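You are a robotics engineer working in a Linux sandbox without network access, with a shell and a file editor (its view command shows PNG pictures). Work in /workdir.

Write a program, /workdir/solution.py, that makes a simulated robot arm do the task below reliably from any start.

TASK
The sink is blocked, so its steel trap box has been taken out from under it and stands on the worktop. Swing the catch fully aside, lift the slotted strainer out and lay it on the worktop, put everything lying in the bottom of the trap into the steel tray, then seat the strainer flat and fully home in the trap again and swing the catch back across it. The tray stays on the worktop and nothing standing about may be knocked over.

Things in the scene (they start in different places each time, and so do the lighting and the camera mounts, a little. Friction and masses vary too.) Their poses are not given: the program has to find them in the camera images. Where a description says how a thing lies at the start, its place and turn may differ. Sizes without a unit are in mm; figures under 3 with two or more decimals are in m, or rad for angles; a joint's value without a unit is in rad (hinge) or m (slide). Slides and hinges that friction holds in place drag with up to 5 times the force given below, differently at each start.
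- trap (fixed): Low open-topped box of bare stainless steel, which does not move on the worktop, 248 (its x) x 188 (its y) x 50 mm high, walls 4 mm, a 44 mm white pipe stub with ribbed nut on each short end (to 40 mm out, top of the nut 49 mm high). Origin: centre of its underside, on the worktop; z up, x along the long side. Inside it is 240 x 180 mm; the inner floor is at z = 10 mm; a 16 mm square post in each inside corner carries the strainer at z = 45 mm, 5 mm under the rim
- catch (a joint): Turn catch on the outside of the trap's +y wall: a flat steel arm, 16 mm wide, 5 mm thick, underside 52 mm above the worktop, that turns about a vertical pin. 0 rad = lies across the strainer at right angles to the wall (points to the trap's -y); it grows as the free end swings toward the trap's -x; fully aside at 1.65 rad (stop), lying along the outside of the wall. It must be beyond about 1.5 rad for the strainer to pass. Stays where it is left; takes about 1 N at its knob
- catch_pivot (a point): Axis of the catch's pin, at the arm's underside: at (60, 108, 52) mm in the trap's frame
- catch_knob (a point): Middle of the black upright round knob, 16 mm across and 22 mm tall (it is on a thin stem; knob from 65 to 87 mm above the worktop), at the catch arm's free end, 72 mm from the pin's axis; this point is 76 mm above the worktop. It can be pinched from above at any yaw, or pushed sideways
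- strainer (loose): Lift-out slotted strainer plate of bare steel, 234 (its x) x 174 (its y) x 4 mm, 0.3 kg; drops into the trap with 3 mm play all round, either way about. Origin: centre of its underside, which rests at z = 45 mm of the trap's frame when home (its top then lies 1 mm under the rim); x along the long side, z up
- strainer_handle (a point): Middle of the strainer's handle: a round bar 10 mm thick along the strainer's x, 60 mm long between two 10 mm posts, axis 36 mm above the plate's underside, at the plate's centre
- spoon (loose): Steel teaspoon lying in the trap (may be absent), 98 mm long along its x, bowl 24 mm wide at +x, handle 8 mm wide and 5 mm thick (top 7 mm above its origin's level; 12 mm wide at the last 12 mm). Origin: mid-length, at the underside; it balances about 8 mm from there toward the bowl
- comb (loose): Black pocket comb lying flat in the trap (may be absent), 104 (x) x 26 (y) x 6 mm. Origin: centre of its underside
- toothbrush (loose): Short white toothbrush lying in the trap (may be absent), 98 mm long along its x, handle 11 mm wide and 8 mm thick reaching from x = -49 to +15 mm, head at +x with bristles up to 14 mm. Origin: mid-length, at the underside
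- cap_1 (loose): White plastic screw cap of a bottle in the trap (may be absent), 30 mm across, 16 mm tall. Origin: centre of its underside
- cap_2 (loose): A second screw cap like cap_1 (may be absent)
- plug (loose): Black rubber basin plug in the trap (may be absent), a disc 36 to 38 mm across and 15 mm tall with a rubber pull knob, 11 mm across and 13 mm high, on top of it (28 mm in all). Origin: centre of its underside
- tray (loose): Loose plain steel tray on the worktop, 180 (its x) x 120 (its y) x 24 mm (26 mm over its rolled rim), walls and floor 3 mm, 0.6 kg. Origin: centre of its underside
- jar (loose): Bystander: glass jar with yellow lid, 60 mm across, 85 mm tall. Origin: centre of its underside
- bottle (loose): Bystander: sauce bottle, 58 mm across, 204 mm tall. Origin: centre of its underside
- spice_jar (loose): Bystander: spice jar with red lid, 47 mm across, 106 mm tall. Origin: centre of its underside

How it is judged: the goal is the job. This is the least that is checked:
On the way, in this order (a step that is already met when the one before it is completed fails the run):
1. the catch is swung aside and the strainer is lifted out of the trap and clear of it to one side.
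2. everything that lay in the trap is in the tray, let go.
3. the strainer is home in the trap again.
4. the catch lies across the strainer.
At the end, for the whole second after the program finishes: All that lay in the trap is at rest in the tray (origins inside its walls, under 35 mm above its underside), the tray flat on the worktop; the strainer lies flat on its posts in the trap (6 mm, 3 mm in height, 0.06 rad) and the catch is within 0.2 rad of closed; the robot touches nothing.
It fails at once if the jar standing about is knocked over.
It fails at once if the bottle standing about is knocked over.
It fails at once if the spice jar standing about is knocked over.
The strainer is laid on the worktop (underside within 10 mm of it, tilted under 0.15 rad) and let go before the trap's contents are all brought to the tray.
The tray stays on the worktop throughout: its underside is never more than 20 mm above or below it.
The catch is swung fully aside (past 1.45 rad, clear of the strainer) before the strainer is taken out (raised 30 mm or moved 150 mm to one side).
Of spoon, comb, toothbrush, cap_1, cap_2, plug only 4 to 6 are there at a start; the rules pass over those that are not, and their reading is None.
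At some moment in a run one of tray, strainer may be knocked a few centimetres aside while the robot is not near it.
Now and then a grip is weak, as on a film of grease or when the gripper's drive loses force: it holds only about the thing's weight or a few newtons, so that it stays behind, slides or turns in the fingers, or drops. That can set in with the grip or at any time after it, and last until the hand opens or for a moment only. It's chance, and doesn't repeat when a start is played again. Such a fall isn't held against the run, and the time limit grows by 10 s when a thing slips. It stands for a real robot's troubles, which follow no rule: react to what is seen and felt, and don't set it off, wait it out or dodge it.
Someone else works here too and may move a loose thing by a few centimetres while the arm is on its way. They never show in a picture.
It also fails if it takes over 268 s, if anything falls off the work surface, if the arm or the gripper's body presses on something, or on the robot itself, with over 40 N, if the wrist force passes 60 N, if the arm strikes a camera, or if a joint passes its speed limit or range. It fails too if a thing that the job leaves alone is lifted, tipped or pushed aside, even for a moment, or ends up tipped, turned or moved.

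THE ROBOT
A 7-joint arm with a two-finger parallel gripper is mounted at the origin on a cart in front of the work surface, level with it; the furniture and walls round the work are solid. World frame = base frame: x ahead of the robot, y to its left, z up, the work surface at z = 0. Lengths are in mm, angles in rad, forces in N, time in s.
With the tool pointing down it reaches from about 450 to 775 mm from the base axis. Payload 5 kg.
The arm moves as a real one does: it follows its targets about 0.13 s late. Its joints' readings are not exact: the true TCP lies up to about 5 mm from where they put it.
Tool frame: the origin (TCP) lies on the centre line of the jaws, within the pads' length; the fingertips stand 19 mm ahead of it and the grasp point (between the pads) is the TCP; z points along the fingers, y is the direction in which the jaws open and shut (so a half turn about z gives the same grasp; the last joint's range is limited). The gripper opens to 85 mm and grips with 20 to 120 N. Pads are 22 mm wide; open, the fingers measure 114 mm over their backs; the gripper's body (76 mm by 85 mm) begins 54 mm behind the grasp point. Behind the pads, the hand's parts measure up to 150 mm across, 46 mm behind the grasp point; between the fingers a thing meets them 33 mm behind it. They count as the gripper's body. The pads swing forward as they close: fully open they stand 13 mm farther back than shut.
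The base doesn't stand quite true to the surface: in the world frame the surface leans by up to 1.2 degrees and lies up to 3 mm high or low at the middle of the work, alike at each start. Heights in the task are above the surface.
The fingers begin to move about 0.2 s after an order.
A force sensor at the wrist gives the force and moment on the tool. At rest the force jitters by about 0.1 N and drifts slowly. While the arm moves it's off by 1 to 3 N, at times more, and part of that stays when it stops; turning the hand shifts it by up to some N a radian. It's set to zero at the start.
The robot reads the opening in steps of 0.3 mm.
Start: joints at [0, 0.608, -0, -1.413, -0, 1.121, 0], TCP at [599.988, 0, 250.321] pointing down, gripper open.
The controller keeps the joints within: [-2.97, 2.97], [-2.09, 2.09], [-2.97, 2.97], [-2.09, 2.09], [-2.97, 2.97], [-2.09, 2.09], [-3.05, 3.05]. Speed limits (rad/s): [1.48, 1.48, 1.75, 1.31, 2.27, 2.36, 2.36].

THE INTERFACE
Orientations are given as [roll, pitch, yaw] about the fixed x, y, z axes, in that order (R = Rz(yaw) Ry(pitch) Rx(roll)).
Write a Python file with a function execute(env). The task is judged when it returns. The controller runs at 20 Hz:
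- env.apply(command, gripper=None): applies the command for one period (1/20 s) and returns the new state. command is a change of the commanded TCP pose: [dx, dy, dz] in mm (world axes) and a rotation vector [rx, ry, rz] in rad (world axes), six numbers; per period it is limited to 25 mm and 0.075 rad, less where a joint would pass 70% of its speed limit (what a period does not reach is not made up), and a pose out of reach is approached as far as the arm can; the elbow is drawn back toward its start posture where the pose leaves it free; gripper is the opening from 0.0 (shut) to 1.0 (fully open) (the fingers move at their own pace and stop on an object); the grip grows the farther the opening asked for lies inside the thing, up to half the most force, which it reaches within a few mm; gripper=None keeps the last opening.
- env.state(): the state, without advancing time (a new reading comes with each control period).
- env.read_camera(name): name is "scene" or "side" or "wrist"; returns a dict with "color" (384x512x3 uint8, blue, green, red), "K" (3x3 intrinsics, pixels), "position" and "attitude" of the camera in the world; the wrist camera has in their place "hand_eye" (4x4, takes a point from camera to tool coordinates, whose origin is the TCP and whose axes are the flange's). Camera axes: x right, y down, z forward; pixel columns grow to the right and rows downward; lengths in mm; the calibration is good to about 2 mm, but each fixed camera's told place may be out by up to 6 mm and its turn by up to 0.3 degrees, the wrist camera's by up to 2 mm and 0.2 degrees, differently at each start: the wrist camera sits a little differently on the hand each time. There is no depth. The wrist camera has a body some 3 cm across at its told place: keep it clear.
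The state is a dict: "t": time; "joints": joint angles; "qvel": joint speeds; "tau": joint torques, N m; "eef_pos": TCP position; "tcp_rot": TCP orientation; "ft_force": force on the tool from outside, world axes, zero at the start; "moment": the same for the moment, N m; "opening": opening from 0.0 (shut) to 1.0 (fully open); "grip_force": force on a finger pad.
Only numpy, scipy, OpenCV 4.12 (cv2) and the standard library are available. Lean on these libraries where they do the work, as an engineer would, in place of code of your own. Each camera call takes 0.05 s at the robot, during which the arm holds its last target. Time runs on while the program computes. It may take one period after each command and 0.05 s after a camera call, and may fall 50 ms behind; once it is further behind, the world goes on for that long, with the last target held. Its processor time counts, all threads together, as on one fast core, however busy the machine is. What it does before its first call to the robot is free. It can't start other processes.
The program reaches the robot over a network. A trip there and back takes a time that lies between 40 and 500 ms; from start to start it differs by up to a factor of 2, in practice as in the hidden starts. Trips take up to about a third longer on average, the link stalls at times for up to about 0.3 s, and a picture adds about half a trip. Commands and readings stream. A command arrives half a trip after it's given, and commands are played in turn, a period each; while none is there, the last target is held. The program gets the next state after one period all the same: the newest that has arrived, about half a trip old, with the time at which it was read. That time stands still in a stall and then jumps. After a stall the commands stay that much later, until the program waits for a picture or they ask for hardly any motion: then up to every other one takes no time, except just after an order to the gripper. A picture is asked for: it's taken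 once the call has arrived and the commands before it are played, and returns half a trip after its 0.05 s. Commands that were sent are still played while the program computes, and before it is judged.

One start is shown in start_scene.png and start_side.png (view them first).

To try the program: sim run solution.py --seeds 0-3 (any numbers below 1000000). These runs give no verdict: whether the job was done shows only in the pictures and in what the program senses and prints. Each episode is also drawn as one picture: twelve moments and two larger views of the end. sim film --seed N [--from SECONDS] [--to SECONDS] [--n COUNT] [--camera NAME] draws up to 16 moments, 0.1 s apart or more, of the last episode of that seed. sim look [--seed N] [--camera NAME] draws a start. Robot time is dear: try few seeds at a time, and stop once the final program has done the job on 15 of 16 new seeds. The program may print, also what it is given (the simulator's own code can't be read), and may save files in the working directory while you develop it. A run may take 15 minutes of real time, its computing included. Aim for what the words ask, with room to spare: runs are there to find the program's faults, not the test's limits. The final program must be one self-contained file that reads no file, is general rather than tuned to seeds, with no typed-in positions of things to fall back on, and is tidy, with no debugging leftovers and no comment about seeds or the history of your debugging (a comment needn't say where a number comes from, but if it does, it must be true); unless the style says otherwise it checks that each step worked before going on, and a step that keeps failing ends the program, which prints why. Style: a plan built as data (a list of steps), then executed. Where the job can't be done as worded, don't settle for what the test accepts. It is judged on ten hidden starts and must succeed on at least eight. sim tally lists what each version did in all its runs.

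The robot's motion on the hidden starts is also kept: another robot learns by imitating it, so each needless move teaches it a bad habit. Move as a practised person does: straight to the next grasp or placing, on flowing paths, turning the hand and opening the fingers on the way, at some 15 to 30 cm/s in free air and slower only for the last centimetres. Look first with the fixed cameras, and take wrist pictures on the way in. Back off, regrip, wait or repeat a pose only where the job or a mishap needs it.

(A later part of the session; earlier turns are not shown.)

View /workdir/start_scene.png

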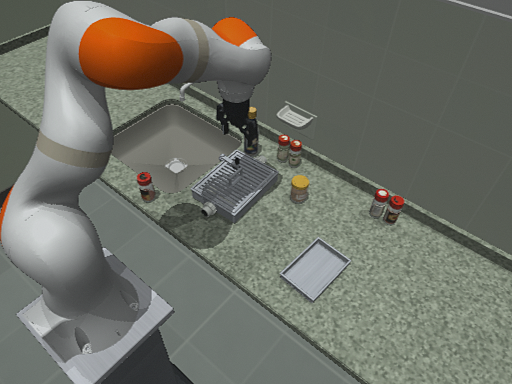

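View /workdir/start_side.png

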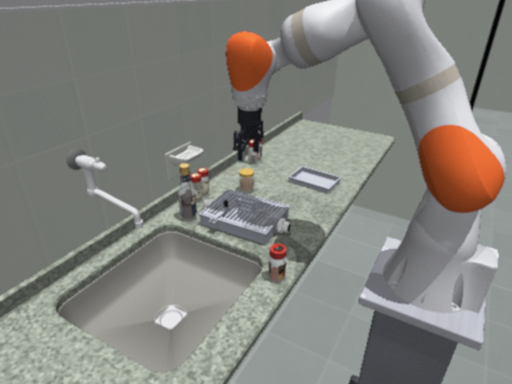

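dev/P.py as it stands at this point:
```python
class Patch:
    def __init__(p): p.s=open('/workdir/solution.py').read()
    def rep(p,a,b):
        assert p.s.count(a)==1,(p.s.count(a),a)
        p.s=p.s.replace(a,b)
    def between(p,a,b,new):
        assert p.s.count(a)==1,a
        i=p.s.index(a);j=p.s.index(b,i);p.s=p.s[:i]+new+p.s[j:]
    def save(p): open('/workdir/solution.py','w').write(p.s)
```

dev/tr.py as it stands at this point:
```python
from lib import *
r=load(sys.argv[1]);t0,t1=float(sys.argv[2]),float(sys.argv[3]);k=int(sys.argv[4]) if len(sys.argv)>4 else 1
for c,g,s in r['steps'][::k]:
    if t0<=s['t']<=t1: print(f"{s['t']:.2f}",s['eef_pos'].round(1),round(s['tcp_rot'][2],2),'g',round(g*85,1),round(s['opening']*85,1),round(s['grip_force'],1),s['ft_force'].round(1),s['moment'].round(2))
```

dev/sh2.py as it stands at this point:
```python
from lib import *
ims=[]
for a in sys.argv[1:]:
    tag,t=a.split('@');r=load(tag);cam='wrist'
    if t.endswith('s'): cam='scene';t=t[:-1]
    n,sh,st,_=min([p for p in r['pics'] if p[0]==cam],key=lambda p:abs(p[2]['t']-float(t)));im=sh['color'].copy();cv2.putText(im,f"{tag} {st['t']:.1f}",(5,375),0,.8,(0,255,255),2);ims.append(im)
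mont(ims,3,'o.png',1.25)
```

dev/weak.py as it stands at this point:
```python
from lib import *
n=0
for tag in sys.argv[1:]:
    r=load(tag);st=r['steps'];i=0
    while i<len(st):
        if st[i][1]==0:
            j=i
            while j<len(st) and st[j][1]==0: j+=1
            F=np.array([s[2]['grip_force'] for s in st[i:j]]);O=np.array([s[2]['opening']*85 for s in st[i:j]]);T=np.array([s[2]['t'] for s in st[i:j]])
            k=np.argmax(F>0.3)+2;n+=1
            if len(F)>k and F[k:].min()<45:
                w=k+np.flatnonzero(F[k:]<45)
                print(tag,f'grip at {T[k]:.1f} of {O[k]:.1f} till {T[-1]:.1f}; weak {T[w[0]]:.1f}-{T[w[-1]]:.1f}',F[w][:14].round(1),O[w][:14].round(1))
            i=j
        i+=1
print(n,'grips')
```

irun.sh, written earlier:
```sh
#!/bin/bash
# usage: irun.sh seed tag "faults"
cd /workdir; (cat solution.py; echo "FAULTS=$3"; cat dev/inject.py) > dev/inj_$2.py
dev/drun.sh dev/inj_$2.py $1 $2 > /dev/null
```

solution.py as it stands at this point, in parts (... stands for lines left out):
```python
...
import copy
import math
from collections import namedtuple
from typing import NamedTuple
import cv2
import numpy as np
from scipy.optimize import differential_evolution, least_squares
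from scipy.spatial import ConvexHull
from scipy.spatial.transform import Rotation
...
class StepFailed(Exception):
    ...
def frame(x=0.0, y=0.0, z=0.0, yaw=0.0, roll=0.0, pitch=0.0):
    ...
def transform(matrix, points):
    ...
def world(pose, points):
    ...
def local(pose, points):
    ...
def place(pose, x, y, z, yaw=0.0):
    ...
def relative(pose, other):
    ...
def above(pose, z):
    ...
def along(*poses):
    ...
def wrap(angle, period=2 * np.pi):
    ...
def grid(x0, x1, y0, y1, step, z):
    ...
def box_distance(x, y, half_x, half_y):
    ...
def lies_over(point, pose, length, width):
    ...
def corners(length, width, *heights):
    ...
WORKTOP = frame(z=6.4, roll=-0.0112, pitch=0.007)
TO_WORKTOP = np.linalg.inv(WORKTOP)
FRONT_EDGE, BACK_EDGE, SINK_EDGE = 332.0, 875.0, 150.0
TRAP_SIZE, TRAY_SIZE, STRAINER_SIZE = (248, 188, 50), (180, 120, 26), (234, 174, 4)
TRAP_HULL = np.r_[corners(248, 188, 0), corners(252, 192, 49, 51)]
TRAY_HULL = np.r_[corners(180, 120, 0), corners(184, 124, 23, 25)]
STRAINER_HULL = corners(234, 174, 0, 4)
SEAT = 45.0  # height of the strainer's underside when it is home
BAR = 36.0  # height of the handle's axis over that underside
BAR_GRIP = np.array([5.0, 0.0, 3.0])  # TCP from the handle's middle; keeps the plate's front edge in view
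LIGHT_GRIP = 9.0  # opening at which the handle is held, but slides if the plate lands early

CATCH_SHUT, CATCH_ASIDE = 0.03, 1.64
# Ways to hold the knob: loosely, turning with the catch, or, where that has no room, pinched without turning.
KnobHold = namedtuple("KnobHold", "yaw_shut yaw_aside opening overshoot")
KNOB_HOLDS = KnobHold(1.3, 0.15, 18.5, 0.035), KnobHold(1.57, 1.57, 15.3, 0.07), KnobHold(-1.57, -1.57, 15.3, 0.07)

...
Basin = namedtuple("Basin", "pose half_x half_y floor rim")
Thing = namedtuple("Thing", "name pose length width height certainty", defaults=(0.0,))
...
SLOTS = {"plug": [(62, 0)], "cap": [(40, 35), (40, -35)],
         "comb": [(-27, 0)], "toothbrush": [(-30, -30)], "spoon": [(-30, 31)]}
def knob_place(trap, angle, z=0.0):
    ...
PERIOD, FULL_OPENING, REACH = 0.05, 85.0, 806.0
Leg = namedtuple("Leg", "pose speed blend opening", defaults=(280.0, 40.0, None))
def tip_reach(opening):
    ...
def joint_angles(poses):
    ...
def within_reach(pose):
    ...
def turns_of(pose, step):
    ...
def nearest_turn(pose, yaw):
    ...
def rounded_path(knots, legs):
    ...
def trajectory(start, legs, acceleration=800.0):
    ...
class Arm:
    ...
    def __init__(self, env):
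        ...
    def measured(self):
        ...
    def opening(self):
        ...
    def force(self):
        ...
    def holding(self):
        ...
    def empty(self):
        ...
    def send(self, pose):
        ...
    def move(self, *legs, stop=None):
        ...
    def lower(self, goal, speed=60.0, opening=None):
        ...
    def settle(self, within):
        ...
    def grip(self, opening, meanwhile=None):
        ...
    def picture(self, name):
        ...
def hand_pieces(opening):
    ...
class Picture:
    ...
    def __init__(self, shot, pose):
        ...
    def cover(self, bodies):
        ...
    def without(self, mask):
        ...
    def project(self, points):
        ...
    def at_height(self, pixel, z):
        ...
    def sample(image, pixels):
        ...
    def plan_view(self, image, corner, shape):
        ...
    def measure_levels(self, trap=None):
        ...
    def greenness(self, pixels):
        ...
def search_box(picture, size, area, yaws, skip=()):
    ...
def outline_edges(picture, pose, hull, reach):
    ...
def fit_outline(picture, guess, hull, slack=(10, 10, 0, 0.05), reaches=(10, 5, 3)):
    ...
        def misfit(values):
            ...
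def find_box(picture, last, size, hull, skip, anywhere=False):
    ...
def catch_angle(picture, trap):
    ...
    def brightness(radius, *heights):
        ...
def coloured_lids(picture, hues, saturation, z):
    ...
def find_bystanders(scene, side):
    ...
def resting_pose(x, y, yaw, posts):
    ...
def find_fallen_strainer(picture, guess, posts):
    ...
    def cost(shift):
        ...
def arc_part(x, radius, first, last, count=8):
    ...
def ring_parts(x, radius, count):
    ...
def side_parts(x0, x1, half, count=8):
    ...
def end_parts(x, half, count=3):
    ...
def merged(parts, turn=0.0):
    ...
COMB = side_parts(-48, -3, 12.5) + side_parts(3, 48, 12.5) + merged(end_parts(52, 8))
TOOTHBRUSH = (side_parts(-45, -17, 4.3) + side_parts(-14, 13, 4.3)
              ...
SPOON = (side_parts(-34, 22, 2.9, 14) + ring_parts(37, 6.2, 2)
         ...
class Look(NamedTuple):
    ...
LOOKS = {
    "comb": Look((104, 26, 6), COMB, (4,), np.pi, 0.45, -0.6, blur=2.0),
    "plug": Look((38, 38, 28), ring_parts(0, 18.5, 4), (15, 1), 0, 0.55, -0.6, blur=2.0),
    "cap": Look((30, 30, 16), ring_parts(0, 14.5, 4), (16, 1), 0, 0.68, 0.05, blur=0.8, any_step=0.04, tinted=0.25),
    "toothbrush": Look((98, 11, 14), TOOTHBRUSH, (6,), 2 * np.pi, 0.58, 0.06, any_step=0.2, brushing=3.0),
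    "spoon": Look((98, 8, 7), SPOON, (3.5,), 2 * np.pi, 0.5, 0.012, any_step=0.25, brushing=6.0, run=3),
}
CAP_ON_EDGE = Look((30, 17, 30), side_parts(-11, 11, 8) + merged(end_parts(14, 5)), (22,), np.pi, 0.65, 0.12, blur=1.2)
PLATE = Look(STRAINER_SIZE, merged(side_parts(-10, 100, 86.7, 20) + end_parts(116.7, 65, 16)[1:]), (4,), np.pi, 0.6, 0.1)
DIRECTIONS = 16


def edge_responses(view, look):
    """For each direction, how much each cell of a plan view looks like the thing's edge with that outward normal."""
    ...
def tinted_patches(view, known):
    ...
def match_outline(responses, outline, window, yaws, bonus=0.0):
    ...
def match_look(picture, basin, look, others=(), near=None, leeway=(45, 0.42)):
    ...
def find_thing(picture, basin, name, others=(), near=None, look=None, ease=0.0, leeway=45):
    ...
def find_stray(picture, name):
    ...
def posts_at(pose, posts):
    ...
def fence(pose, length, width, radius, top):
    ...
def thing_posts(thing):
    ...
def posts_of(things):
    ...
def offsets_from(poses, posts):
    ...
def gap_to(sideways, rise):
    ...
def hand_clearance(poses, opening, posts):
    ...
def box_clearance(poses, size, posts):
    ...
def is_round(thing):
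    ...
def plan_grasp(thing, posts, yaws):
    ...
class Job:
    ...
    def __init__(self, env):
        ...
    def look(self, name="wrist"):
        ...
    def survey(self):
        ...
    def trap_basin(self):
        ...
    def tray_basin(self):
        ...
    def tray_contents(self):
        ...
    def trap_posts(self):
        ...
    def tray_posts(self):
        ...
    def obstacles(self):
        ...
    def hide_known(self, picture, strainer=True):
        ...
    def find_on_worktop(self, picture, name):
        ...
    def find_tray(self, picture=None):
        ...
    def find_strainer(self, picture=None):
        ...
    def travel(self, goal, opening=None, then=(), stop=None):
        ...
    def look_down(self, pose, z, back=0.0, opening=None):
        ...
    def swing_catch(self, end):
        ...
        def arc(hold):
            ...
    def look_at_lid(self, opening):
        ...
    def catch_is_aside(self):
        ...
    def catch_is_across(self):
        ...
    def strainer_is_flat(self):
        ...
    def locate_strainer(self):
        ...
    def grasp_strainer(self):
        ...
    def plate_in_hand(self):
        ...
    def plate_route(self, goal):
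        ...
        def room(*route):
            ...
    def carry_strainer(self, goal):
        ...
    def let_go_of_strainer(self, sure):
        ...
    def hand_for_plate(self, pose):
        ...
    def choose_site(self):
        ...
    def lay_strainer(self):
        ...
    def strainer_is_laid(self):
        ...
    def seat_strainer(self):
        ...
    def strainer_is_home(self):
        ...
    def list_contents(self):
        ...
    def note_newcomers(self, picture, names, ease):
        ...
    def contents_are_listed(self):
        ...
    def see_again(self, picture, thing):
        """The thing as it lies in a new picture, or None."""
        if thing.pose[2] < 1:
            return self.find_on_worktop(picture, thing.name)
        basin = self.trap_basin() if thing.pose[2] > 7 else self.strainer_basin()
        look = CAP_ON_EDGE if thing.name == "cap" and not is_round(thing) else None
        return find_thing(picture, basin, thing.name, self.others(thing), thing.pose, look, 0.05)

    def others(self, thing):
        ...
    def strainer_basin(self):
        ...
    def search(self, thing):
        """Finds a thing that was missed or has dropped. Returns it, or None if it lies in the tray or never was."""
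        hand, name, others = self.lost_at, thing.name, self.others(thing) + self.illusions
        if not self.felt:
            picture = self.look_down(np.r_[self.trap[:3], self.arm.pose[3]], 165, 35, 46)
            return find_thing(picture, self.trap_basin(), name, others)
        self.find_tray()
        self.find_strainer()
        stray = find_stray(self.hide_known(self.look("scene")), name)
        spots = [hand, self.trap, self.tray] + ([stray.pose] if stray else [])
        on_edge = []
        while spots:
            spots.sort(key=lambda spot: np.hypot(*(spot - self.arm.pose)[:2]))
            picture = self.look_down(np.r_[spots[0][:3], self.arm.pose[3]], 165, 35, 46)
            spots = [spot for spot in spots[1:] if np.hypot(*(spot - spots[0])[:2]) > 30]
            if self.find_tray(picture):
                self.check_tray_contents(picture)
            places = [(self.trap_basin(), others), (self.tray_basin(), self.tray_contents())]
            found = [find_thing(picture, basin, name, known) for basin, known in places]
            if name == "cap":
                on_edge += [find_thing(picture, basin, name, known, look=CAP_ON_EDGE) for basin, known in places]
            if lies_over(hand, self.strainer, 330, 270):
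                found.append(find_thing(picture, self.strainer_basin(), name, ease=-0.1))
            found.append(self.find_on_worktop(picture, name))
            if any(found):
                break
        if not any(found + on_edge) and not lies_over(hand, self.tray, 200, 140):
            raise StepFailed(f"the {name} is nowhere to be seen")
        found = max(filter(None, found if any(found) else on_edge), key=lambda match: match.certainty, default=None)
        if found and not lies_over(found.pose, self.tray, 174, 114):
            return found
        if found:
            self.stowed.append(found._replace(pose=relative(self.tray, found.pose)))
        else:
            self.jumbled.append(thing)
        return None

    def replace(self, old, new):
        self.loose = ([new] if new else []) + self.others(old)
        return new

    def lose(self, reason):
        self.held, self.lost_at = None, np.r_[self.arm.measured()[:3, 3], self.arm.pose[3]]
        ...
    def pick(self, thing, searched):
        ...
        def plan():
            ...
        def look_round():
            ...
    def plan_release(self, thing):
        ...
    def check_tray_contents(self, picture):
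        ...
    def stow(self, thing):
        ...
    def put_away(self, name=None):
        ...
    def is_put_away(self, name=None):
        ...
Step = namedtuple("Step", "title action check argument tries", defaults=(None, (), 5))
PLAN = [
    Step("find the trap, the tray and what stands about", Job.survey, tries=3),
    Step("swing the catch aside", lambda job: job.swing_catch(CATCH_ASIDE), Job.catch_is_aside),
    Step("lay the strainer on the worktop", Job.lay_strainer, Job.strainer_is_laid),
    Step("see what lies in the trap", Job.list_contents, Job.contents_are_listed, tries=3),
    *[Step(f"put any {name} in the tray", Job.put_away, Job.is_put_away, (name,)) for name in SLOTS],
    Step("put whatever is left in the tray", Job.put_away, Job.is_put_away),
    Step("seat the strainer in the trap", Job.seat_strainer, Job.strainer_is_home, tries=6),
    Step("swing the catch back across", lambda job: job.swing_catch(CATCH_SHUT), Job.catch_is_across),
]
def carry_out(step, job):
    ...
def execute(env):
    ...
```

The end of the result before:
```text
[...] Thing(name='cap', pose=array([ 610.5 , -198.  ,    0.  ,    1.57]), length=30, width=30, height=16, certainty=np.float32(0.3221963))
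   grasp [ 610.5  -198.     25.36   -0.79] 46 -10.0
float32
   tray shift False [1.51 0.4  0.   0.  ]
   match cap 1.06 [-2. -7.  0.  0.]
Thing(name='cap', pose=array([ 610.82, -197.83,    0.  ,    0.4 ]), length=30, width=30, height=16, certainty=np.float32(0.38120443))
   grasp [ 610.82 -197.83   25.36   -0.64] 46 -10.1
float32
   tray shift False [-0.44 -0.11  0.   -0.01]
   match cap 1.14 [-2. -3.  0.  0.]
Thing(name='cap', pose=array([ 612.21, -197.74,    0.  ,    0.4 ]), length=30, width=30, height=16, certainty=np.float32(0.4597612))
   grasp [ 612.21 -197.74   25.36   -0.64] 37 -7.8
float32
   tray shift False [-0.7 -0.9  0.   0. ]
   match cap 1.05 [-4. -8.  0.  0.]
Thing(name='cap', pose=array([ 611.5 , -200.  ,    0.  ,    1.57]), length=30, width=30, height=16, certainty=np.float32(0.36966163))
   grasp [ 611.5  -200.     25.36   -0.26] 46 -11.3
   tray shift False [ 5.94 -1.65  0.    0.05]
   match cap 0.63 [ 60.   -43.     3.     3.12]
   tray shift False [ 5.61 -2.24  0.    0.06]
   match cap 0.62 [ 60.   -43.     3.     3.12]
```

```bash
cd /workdir/dev && python3 - <<'E'
from P import *
p=Patch();rep=p.rep;between=p.between
between("CAP_ON_EDGE = ","PLATE = ","")
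rep('''        look = CAP_ON_EDGE if thing.name == "cap" and not is_round(thing) else None
''','')
rep("thing.pose, look, 0.05)","thing.pose, ease=0.05)")
rep("LIGHT_GRIP = 9.0","LIGHT_GRIP = 9.2")
between("        on_edge = []\n","    def replace(",'''        found = None
        while spots and not found:
            spots.sort(key=lambda spot: np.hypot(*(spot - self.arm.pose)[:2]))
            picture = self.look_down(np.r_[spots[0][:3], self.arm.pose[3]], 165, 35, 46)
            spots = [spot for spot in spots[1:] if np.hypot(*(spot - spots[0])[:2]) > 30]
            if self.find_tray(picture):
                self.check_tray_contents(picture)
            matches = [find_thing(picture, self.trap_basin(), name, others), self.find_on_worktop(picture, name),
                       find_thing(picture, self.tray_basin(), name, self.tray_contents())]
            if lies_over(hand, self.strainer, 330, 270):
                matches.append(find_thing(picture, self.strainer_basin(), name, ease=-0.1))
            found = max(filter(None, matches), key=lambda match: match.certainty, default=None)
        if found and not lies_over(found.pose, self.tray, 174, 114):
            return found
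        if found:
            self.stowed.append(found._replace(pose=relative(self.tray, found.pose)))
        elif lies_over(hand, self.tray, 200, 140):
            self.jumbled.append(thing)
        else:
            raise StepFailed(f"the {name} is nowhere to be seen")
        return None

''')
p.save()
E
cd ..
dev/irun.sh 8 h "{('bar',1):('up',0.5),('spoon',1):('dist',60),('comb',1):('up',25),('tb',1):('dist',10),('bar',3):('ease',0),('cap',1):('up',10)}" &
dev/irun.sh 9 i "{('bar',1):('ease',0),('plug',1):('up',20),('spoon',1):('up',20),('comb',1):('dist',50),('tb',1):('dist',170),('cap',1):('dist',200)}" &
wait; for t in h i; do grep -vE "grasp|LOG|match|release|eased|shift|gripped" dev/out_$t.txt; done
```

```text
seed 8: ran (29.84 s, 2.48 s of it while the program computed)
  peaks (forces smoothed over 0.04 s; joint_speed as a share of its limit): {'wrist_N': 42.71, 'joint_speed': 0.52}
  printed:
    0.3 s, done: find the trap, the tray and what stands about
       catch 1.637
    6.1 s, done: swing the catch aside
       site [ 488.    -548.       0.      -0.883] [ 46.34  205.947 186.985]
      INJECT bar 7.4 [ 552. -109.   89.]
    8.5 s, lay the strainer on the worktop: the strainer did not come along in the fingers
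       strainer located [ 544.15 -123.54   29.54    0.11   -0.28   -0.  ] [ 544.15 -123.54   29.54    0.11   -0.28   -0.  ] 2.7755575615628914e-15
       site [ 488.    -548.       0.      -0.883] [ 46.34  205.947 186.985]
    13.5 s, lay the strainer on the worktop: the strainer did not come along in the fingers
       strainer located [ 545.26 -123.38   29.54    0.11   -0.28   -0.  ] [ 545.26 -123.38   29.54    0.11   -0.28   -0.  ] 1.5543122344752192e-15
       site [ 488.    -548.       0.      -0.883] [ 46.34  205.947 186.985]
    18.7 s, lay the strainer on the worktop: the strainer did not come along in the fingers
       strainer located [ 545.98 -123.28   29.53    0.11   -0.28   -0.  ] [ 545.98 -123.28   29.53    0.11   -0.28   -0.  ] -2.4424906541753444e-15
       site [ 488.    -548.       0.      -0.883] [ 46.34  205.947 186.985]
    23.6 s, lay the strainer on the worktop: the strainer did not come along in the fingers
       strainer located [ 546.52 -123.21   29.53    0.11   -0.28   -0.  ] [ 546.52 -123.21   29.53    0.11   -0.28   -0.  ] 1.5543122344752192e-15
       site [ 488.    -548.       0.      -0.883] [ 46.34  205.947 186.985]
    28.5 s, lay the strainer on the worktop: the strainer did not come along in the fingers
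    Giving up: could not lay the strainer on the worktop: the strainer did not come along in the fingers
seed 8 drawn, picture: /workdir/pics/film_57_8.png
1 run
seed 9: ran (88.53 s, 2.65 s of it while the program computed)
  peaks (forces smoothed over 0.04 s; joint_speed as a share of its limit): {'wrist_N': 17.76, 'joint_speed': 0.56}; upsets: ['tray was moved 22 mm at 13.4 s', 'strainer knocked at 35.2 s']
  printed:
    0.4 s, done: find the trap, the tray and what stands about
       catch 1.611
    5.6 s, done: swing the catch aside
       site [ 440.    -636.       0.      -0.286] [ 42.575 249.632 422.092]
    7.7 s, lay the strainer on the worktop: the strainer did not come along in the fingers
       strainer located [598.25 -11.59  45.     0.11   0.     0.  ] [598.25 -11.59  45.     0.11   0.     0.  ] 0.0
       site [ 440.    -636.       0.      -0.286] [ 42.575 249.632 422.092]
       in hand [-4.224 -0.364 -2.92   0.002  0.003 -0.004] 72
    16.6 s, done: lay the strainer on the worktop
    19.9 s, done: see what lies in the trap
      INJECT plug 22.9 [595.  43.  57.]
    23.7 s, put any plug in the tray: the plug slipped from the fingers
    30.6 s, put any plug in the tray: the tray is not where it was
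    33.0 s, done: put any plug in the tray
      INJECT cap 38.2 [ 491. -161.  102.]
    40.0 s, put any cap in the tray: the cap did not go down cleanly in the tray
    47.0 s, done: put any cap in the tray
      INJECT comb 51.6 [598. -91. 104.]
    52.3 s, put any comb in the tray: the comb slipped from the fingers
    59.3 s, done: put any comb in the tray
    59.3 s, done: put any toothbrush in the tray
      INJECT spoon 63.8 [673. -36.  54.]
    64.4 s, put any spoon in the tray: the spoon slipped from the fingers
    73.5 s, done: put any spoon in the tray
    73.5 s, done: put whatever is left in the tray
       in hand [-5.46  -0.681 -3.471  0.     0.002 -0.004] 57
       catch 1.609
       home 0.99 [ 0.  0. 45.  0.] -3.0
    82.0 s, done: seat the strainer in the trap
       catch 0.053
    87.1 s, done: swing the catch back across
seed 9 drawn, picture: /workdir/pics/film_56_9.png
1 run
```

```bash
cd /workdir/dev && python3 tr.py h_8 7.0 8.4 2; echo; python3 tr.py h_8 11.5 13.6 2; python3 sh2.py h_8@9.7 h_8@15 h_8@20 i_9@25 i_9@30 i_9@31.5 i_9@41 i_9@53.5 i_9@55 i_9@66 i_9@68 i_9@75; python3 weak.py i_9 | head -3
```

View /workdir/dev/o.png

```text
7.07 [ 551.9 -108.7   87.8] 0.12 g 0.0 22.5 0.0 [ 0.4  0.5 -0.4] [ 0.02 -0.01 -0.02]
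7.17 [ 551.9 -108.7   87.8] 0.12 g 0.0 8.0 50.9 [-1.5  1.  13.2] [-0.15  0.53  0.01]
7.27 [ 551.9 -108.7   87.9] 0.12 g 0.0 7.7 58.6 [-0.7  0.3  5.2] [0.   0.23 0.  ]
7.37 [ 551.9 -108.7   88.1] 0.12 g 0.0 7.7 58.4 [-0.  -0.1 -4.5] [ 0.02 -0.02 -0.  ]
7.47 [ 551.7 -108.6   91.1] 0.12 g 13.0 7.7 58.4 [ 0.1  0.9 -3.7] [ 0.02 -0.02 -0.01]
7.57 [ 551.8 -108.6   97.1] 0.12 g 13.0 7.7 58.4 [ 0.2  0.8 -3.8] [ 0.02 -0.02 -0.02]
7.67 [ 551.8 -108.7  106. ] 0.12 g 13.0 7.7 58.4 [-0.   1.  -3.2] [ 0.08 -0.03 -0.01]
7.77 [ 551.1 -111.9  114.6] 0.11 g 0.0 13.0 0.0 [0.9 2.8 1.5] [ 0.09 -0.05  0.  ]
7.87 [ 548. -122.  118.] 0.09 g 0.0 13.0 0.0 [0.9 2.6 0.7] [ 0.1  -0.04  0.  ]
7.97 [ 542.6 -139.1  119. ] 0.05 g 0.0 8.3 0.0 [0.2 1.3 0.5] [ 0.05 -0.02  0.  ]
8.07 [ 535.9 -160.4  119.4] -0.0 g 26.0 0.0 0.0 [-0.1  1.  -0.4] [ 0.02 -0.01 -0.  ]
8.17 [ 529.5 -180.2  119.7] -0.04 g 26.0 0.0 0.0 [-1.8 -3.9  0.7] [-0.19  0.06 -0.01]
8.27 [ 527.2 -187.1  119.8] -0.06 g 26.0 0.0 0.0 [-0.1 -0.5 -0.3] [-0.04  0.01 -0.01]
8.37 [ 526.8 -188.4  119.8] -0.06 g 26.0 12.1 0.0 [ 0.   0.4 -0.3] [ 0.01  0.   -0.01]

11.51 [ 548.1 -112.2  122. ] 0.11 g 44.0 44.0 0.0 [0.5 0.4 0.3] [ 0.02 -0.01 -0.  ]
11.61 [ 548.7 -112.   117.7] 0.11 g 44.0 44.0 0.0 [0.7 0.2 1.5] [ 0.01 -0.01  0.01]
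11.71 [ 548.8 -112.1  108. ] 0.11 g 44.0 44.0 0.0 [0.1 0.2 0.7] [ 0.01 -0.02 -0.01]
11.81 [ 548.7 -112.2   95.3] 0.11 g 44.0 44.0 0.0 [ 0.3 -0.1 -0. ] [ 0.01  0.   -0.02]
11.92 [ 548.4 -112.3   86. ] 0.11 g 44.0 44.0 0.0 [ 0.1  0.2 -1.2] [ 0.01 -0.01 -0.01]
12.01 [ 548.4 -112.3   82.4] 0.11 g 44.0 44.0 0.0 [-0.   0.2 -0.4] [ 0.01 -0.01 -0.  ]
12.11 [ 548.5 -112.3   80. ] 0.11 g 44.0 44.0 0.0 [0.1 0.5 0. ] [ 0.02 -0.02 -0.  ]
12.21 [ 548.5 -112.4   78. ] 0.11 g 44.0 44.0 0.0 [0.3 0.5 0.2] [ 0.02 -0.01 -0.01]
12.68 [ 548.4 -112.4   71.1] 0.11 g 0.0 42.6 0.0 [ 0.2  0.2 -0.2] [ 0.02 -0.01  0.  ]
12.79 [ 548.9 -112.1   71.6] 0.11 g 0.0 27.5 19.6 [-0.9 13.  39.7] [ 3.67  0.66 -0.04]
12.88 [ 549.5 -112.    72.1] 0.11 g 0.0 13.6 22.4 [ 2.3 14.2 44.9] [ 3.59  0.23 -0.05]
12.98 [ 549.6 -112.3   72.2] 0.11 g 0.0 8.6 60.1 [-0.7  5.7 41.5] [1.16 0.23 0.02]
13.08 [ 549.6 -112.3   72.3] 0.11 g 0.0 8.6 60.1 [ 0.   5.3 38.3] [1.2  0.11 0.01]
13.18 [ 548.8 -112.3   72.9] 0.11 g 26.0 8.3 59.1 [ 0.1  0.3 -5. ] [ 0.02 -0.07 -0.02]
13.28 [ 548.4 -112.4   76.3] 0.11 g 26.0 8.3 59.3 [ 0.3  1.  -2.7] [ 0.01 -0.03 -0.01]
13.38 [ 548.4 -112.4   77.8] 0.11 g 26.0 8.3 59.2 [ 0.2 -0.1 -3. ] [ 0.02 -0.01  0.  ]
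13.48 [ 548.5 -112.4   78.2] 0.11 g 26.0 21.6 0.0 [ 0.2 -0.1  0.1] [-0.   -0.01  0.  ]
13.58 [ 548.5 -112.4   78.3] 0.11 g 26.0 26.0 0.0 [ 0.5  0.1 -0. ] [ 0.01 -0.01  0.  ]
i_9 grip at 6.8 of 7.7 till 7.3; weak 7.0-7.3 [30.9 12.5 10.7 10.2  9.3  1.7  0. ] [8.6 9.2 9.5 9.5 9.5 9.2 1.8]
i_9 grip at 23.3 of 37.8 till 23.7; weak 23.3-23.7 [0. 0. 0. 0. 0. 0. 0. 0. 0.] [37.8 37.8 37.8 34.3 25.7 18.3 10.9  3.5  0. ]
i_9 grip at 28.1 of 32.2 till 32.6; weak 28.6-32.6 [22.4  9.6  8.4  8.2  8.2  8.2  8.2  8.2  8.2  8.2  8.2  8.2  8.2  8.2] [33.4 34.9 34.9 34.9 34.9 34.9 34.9 34.9 34.9 34.9 34.9 34.9 34.9 34.9]
```

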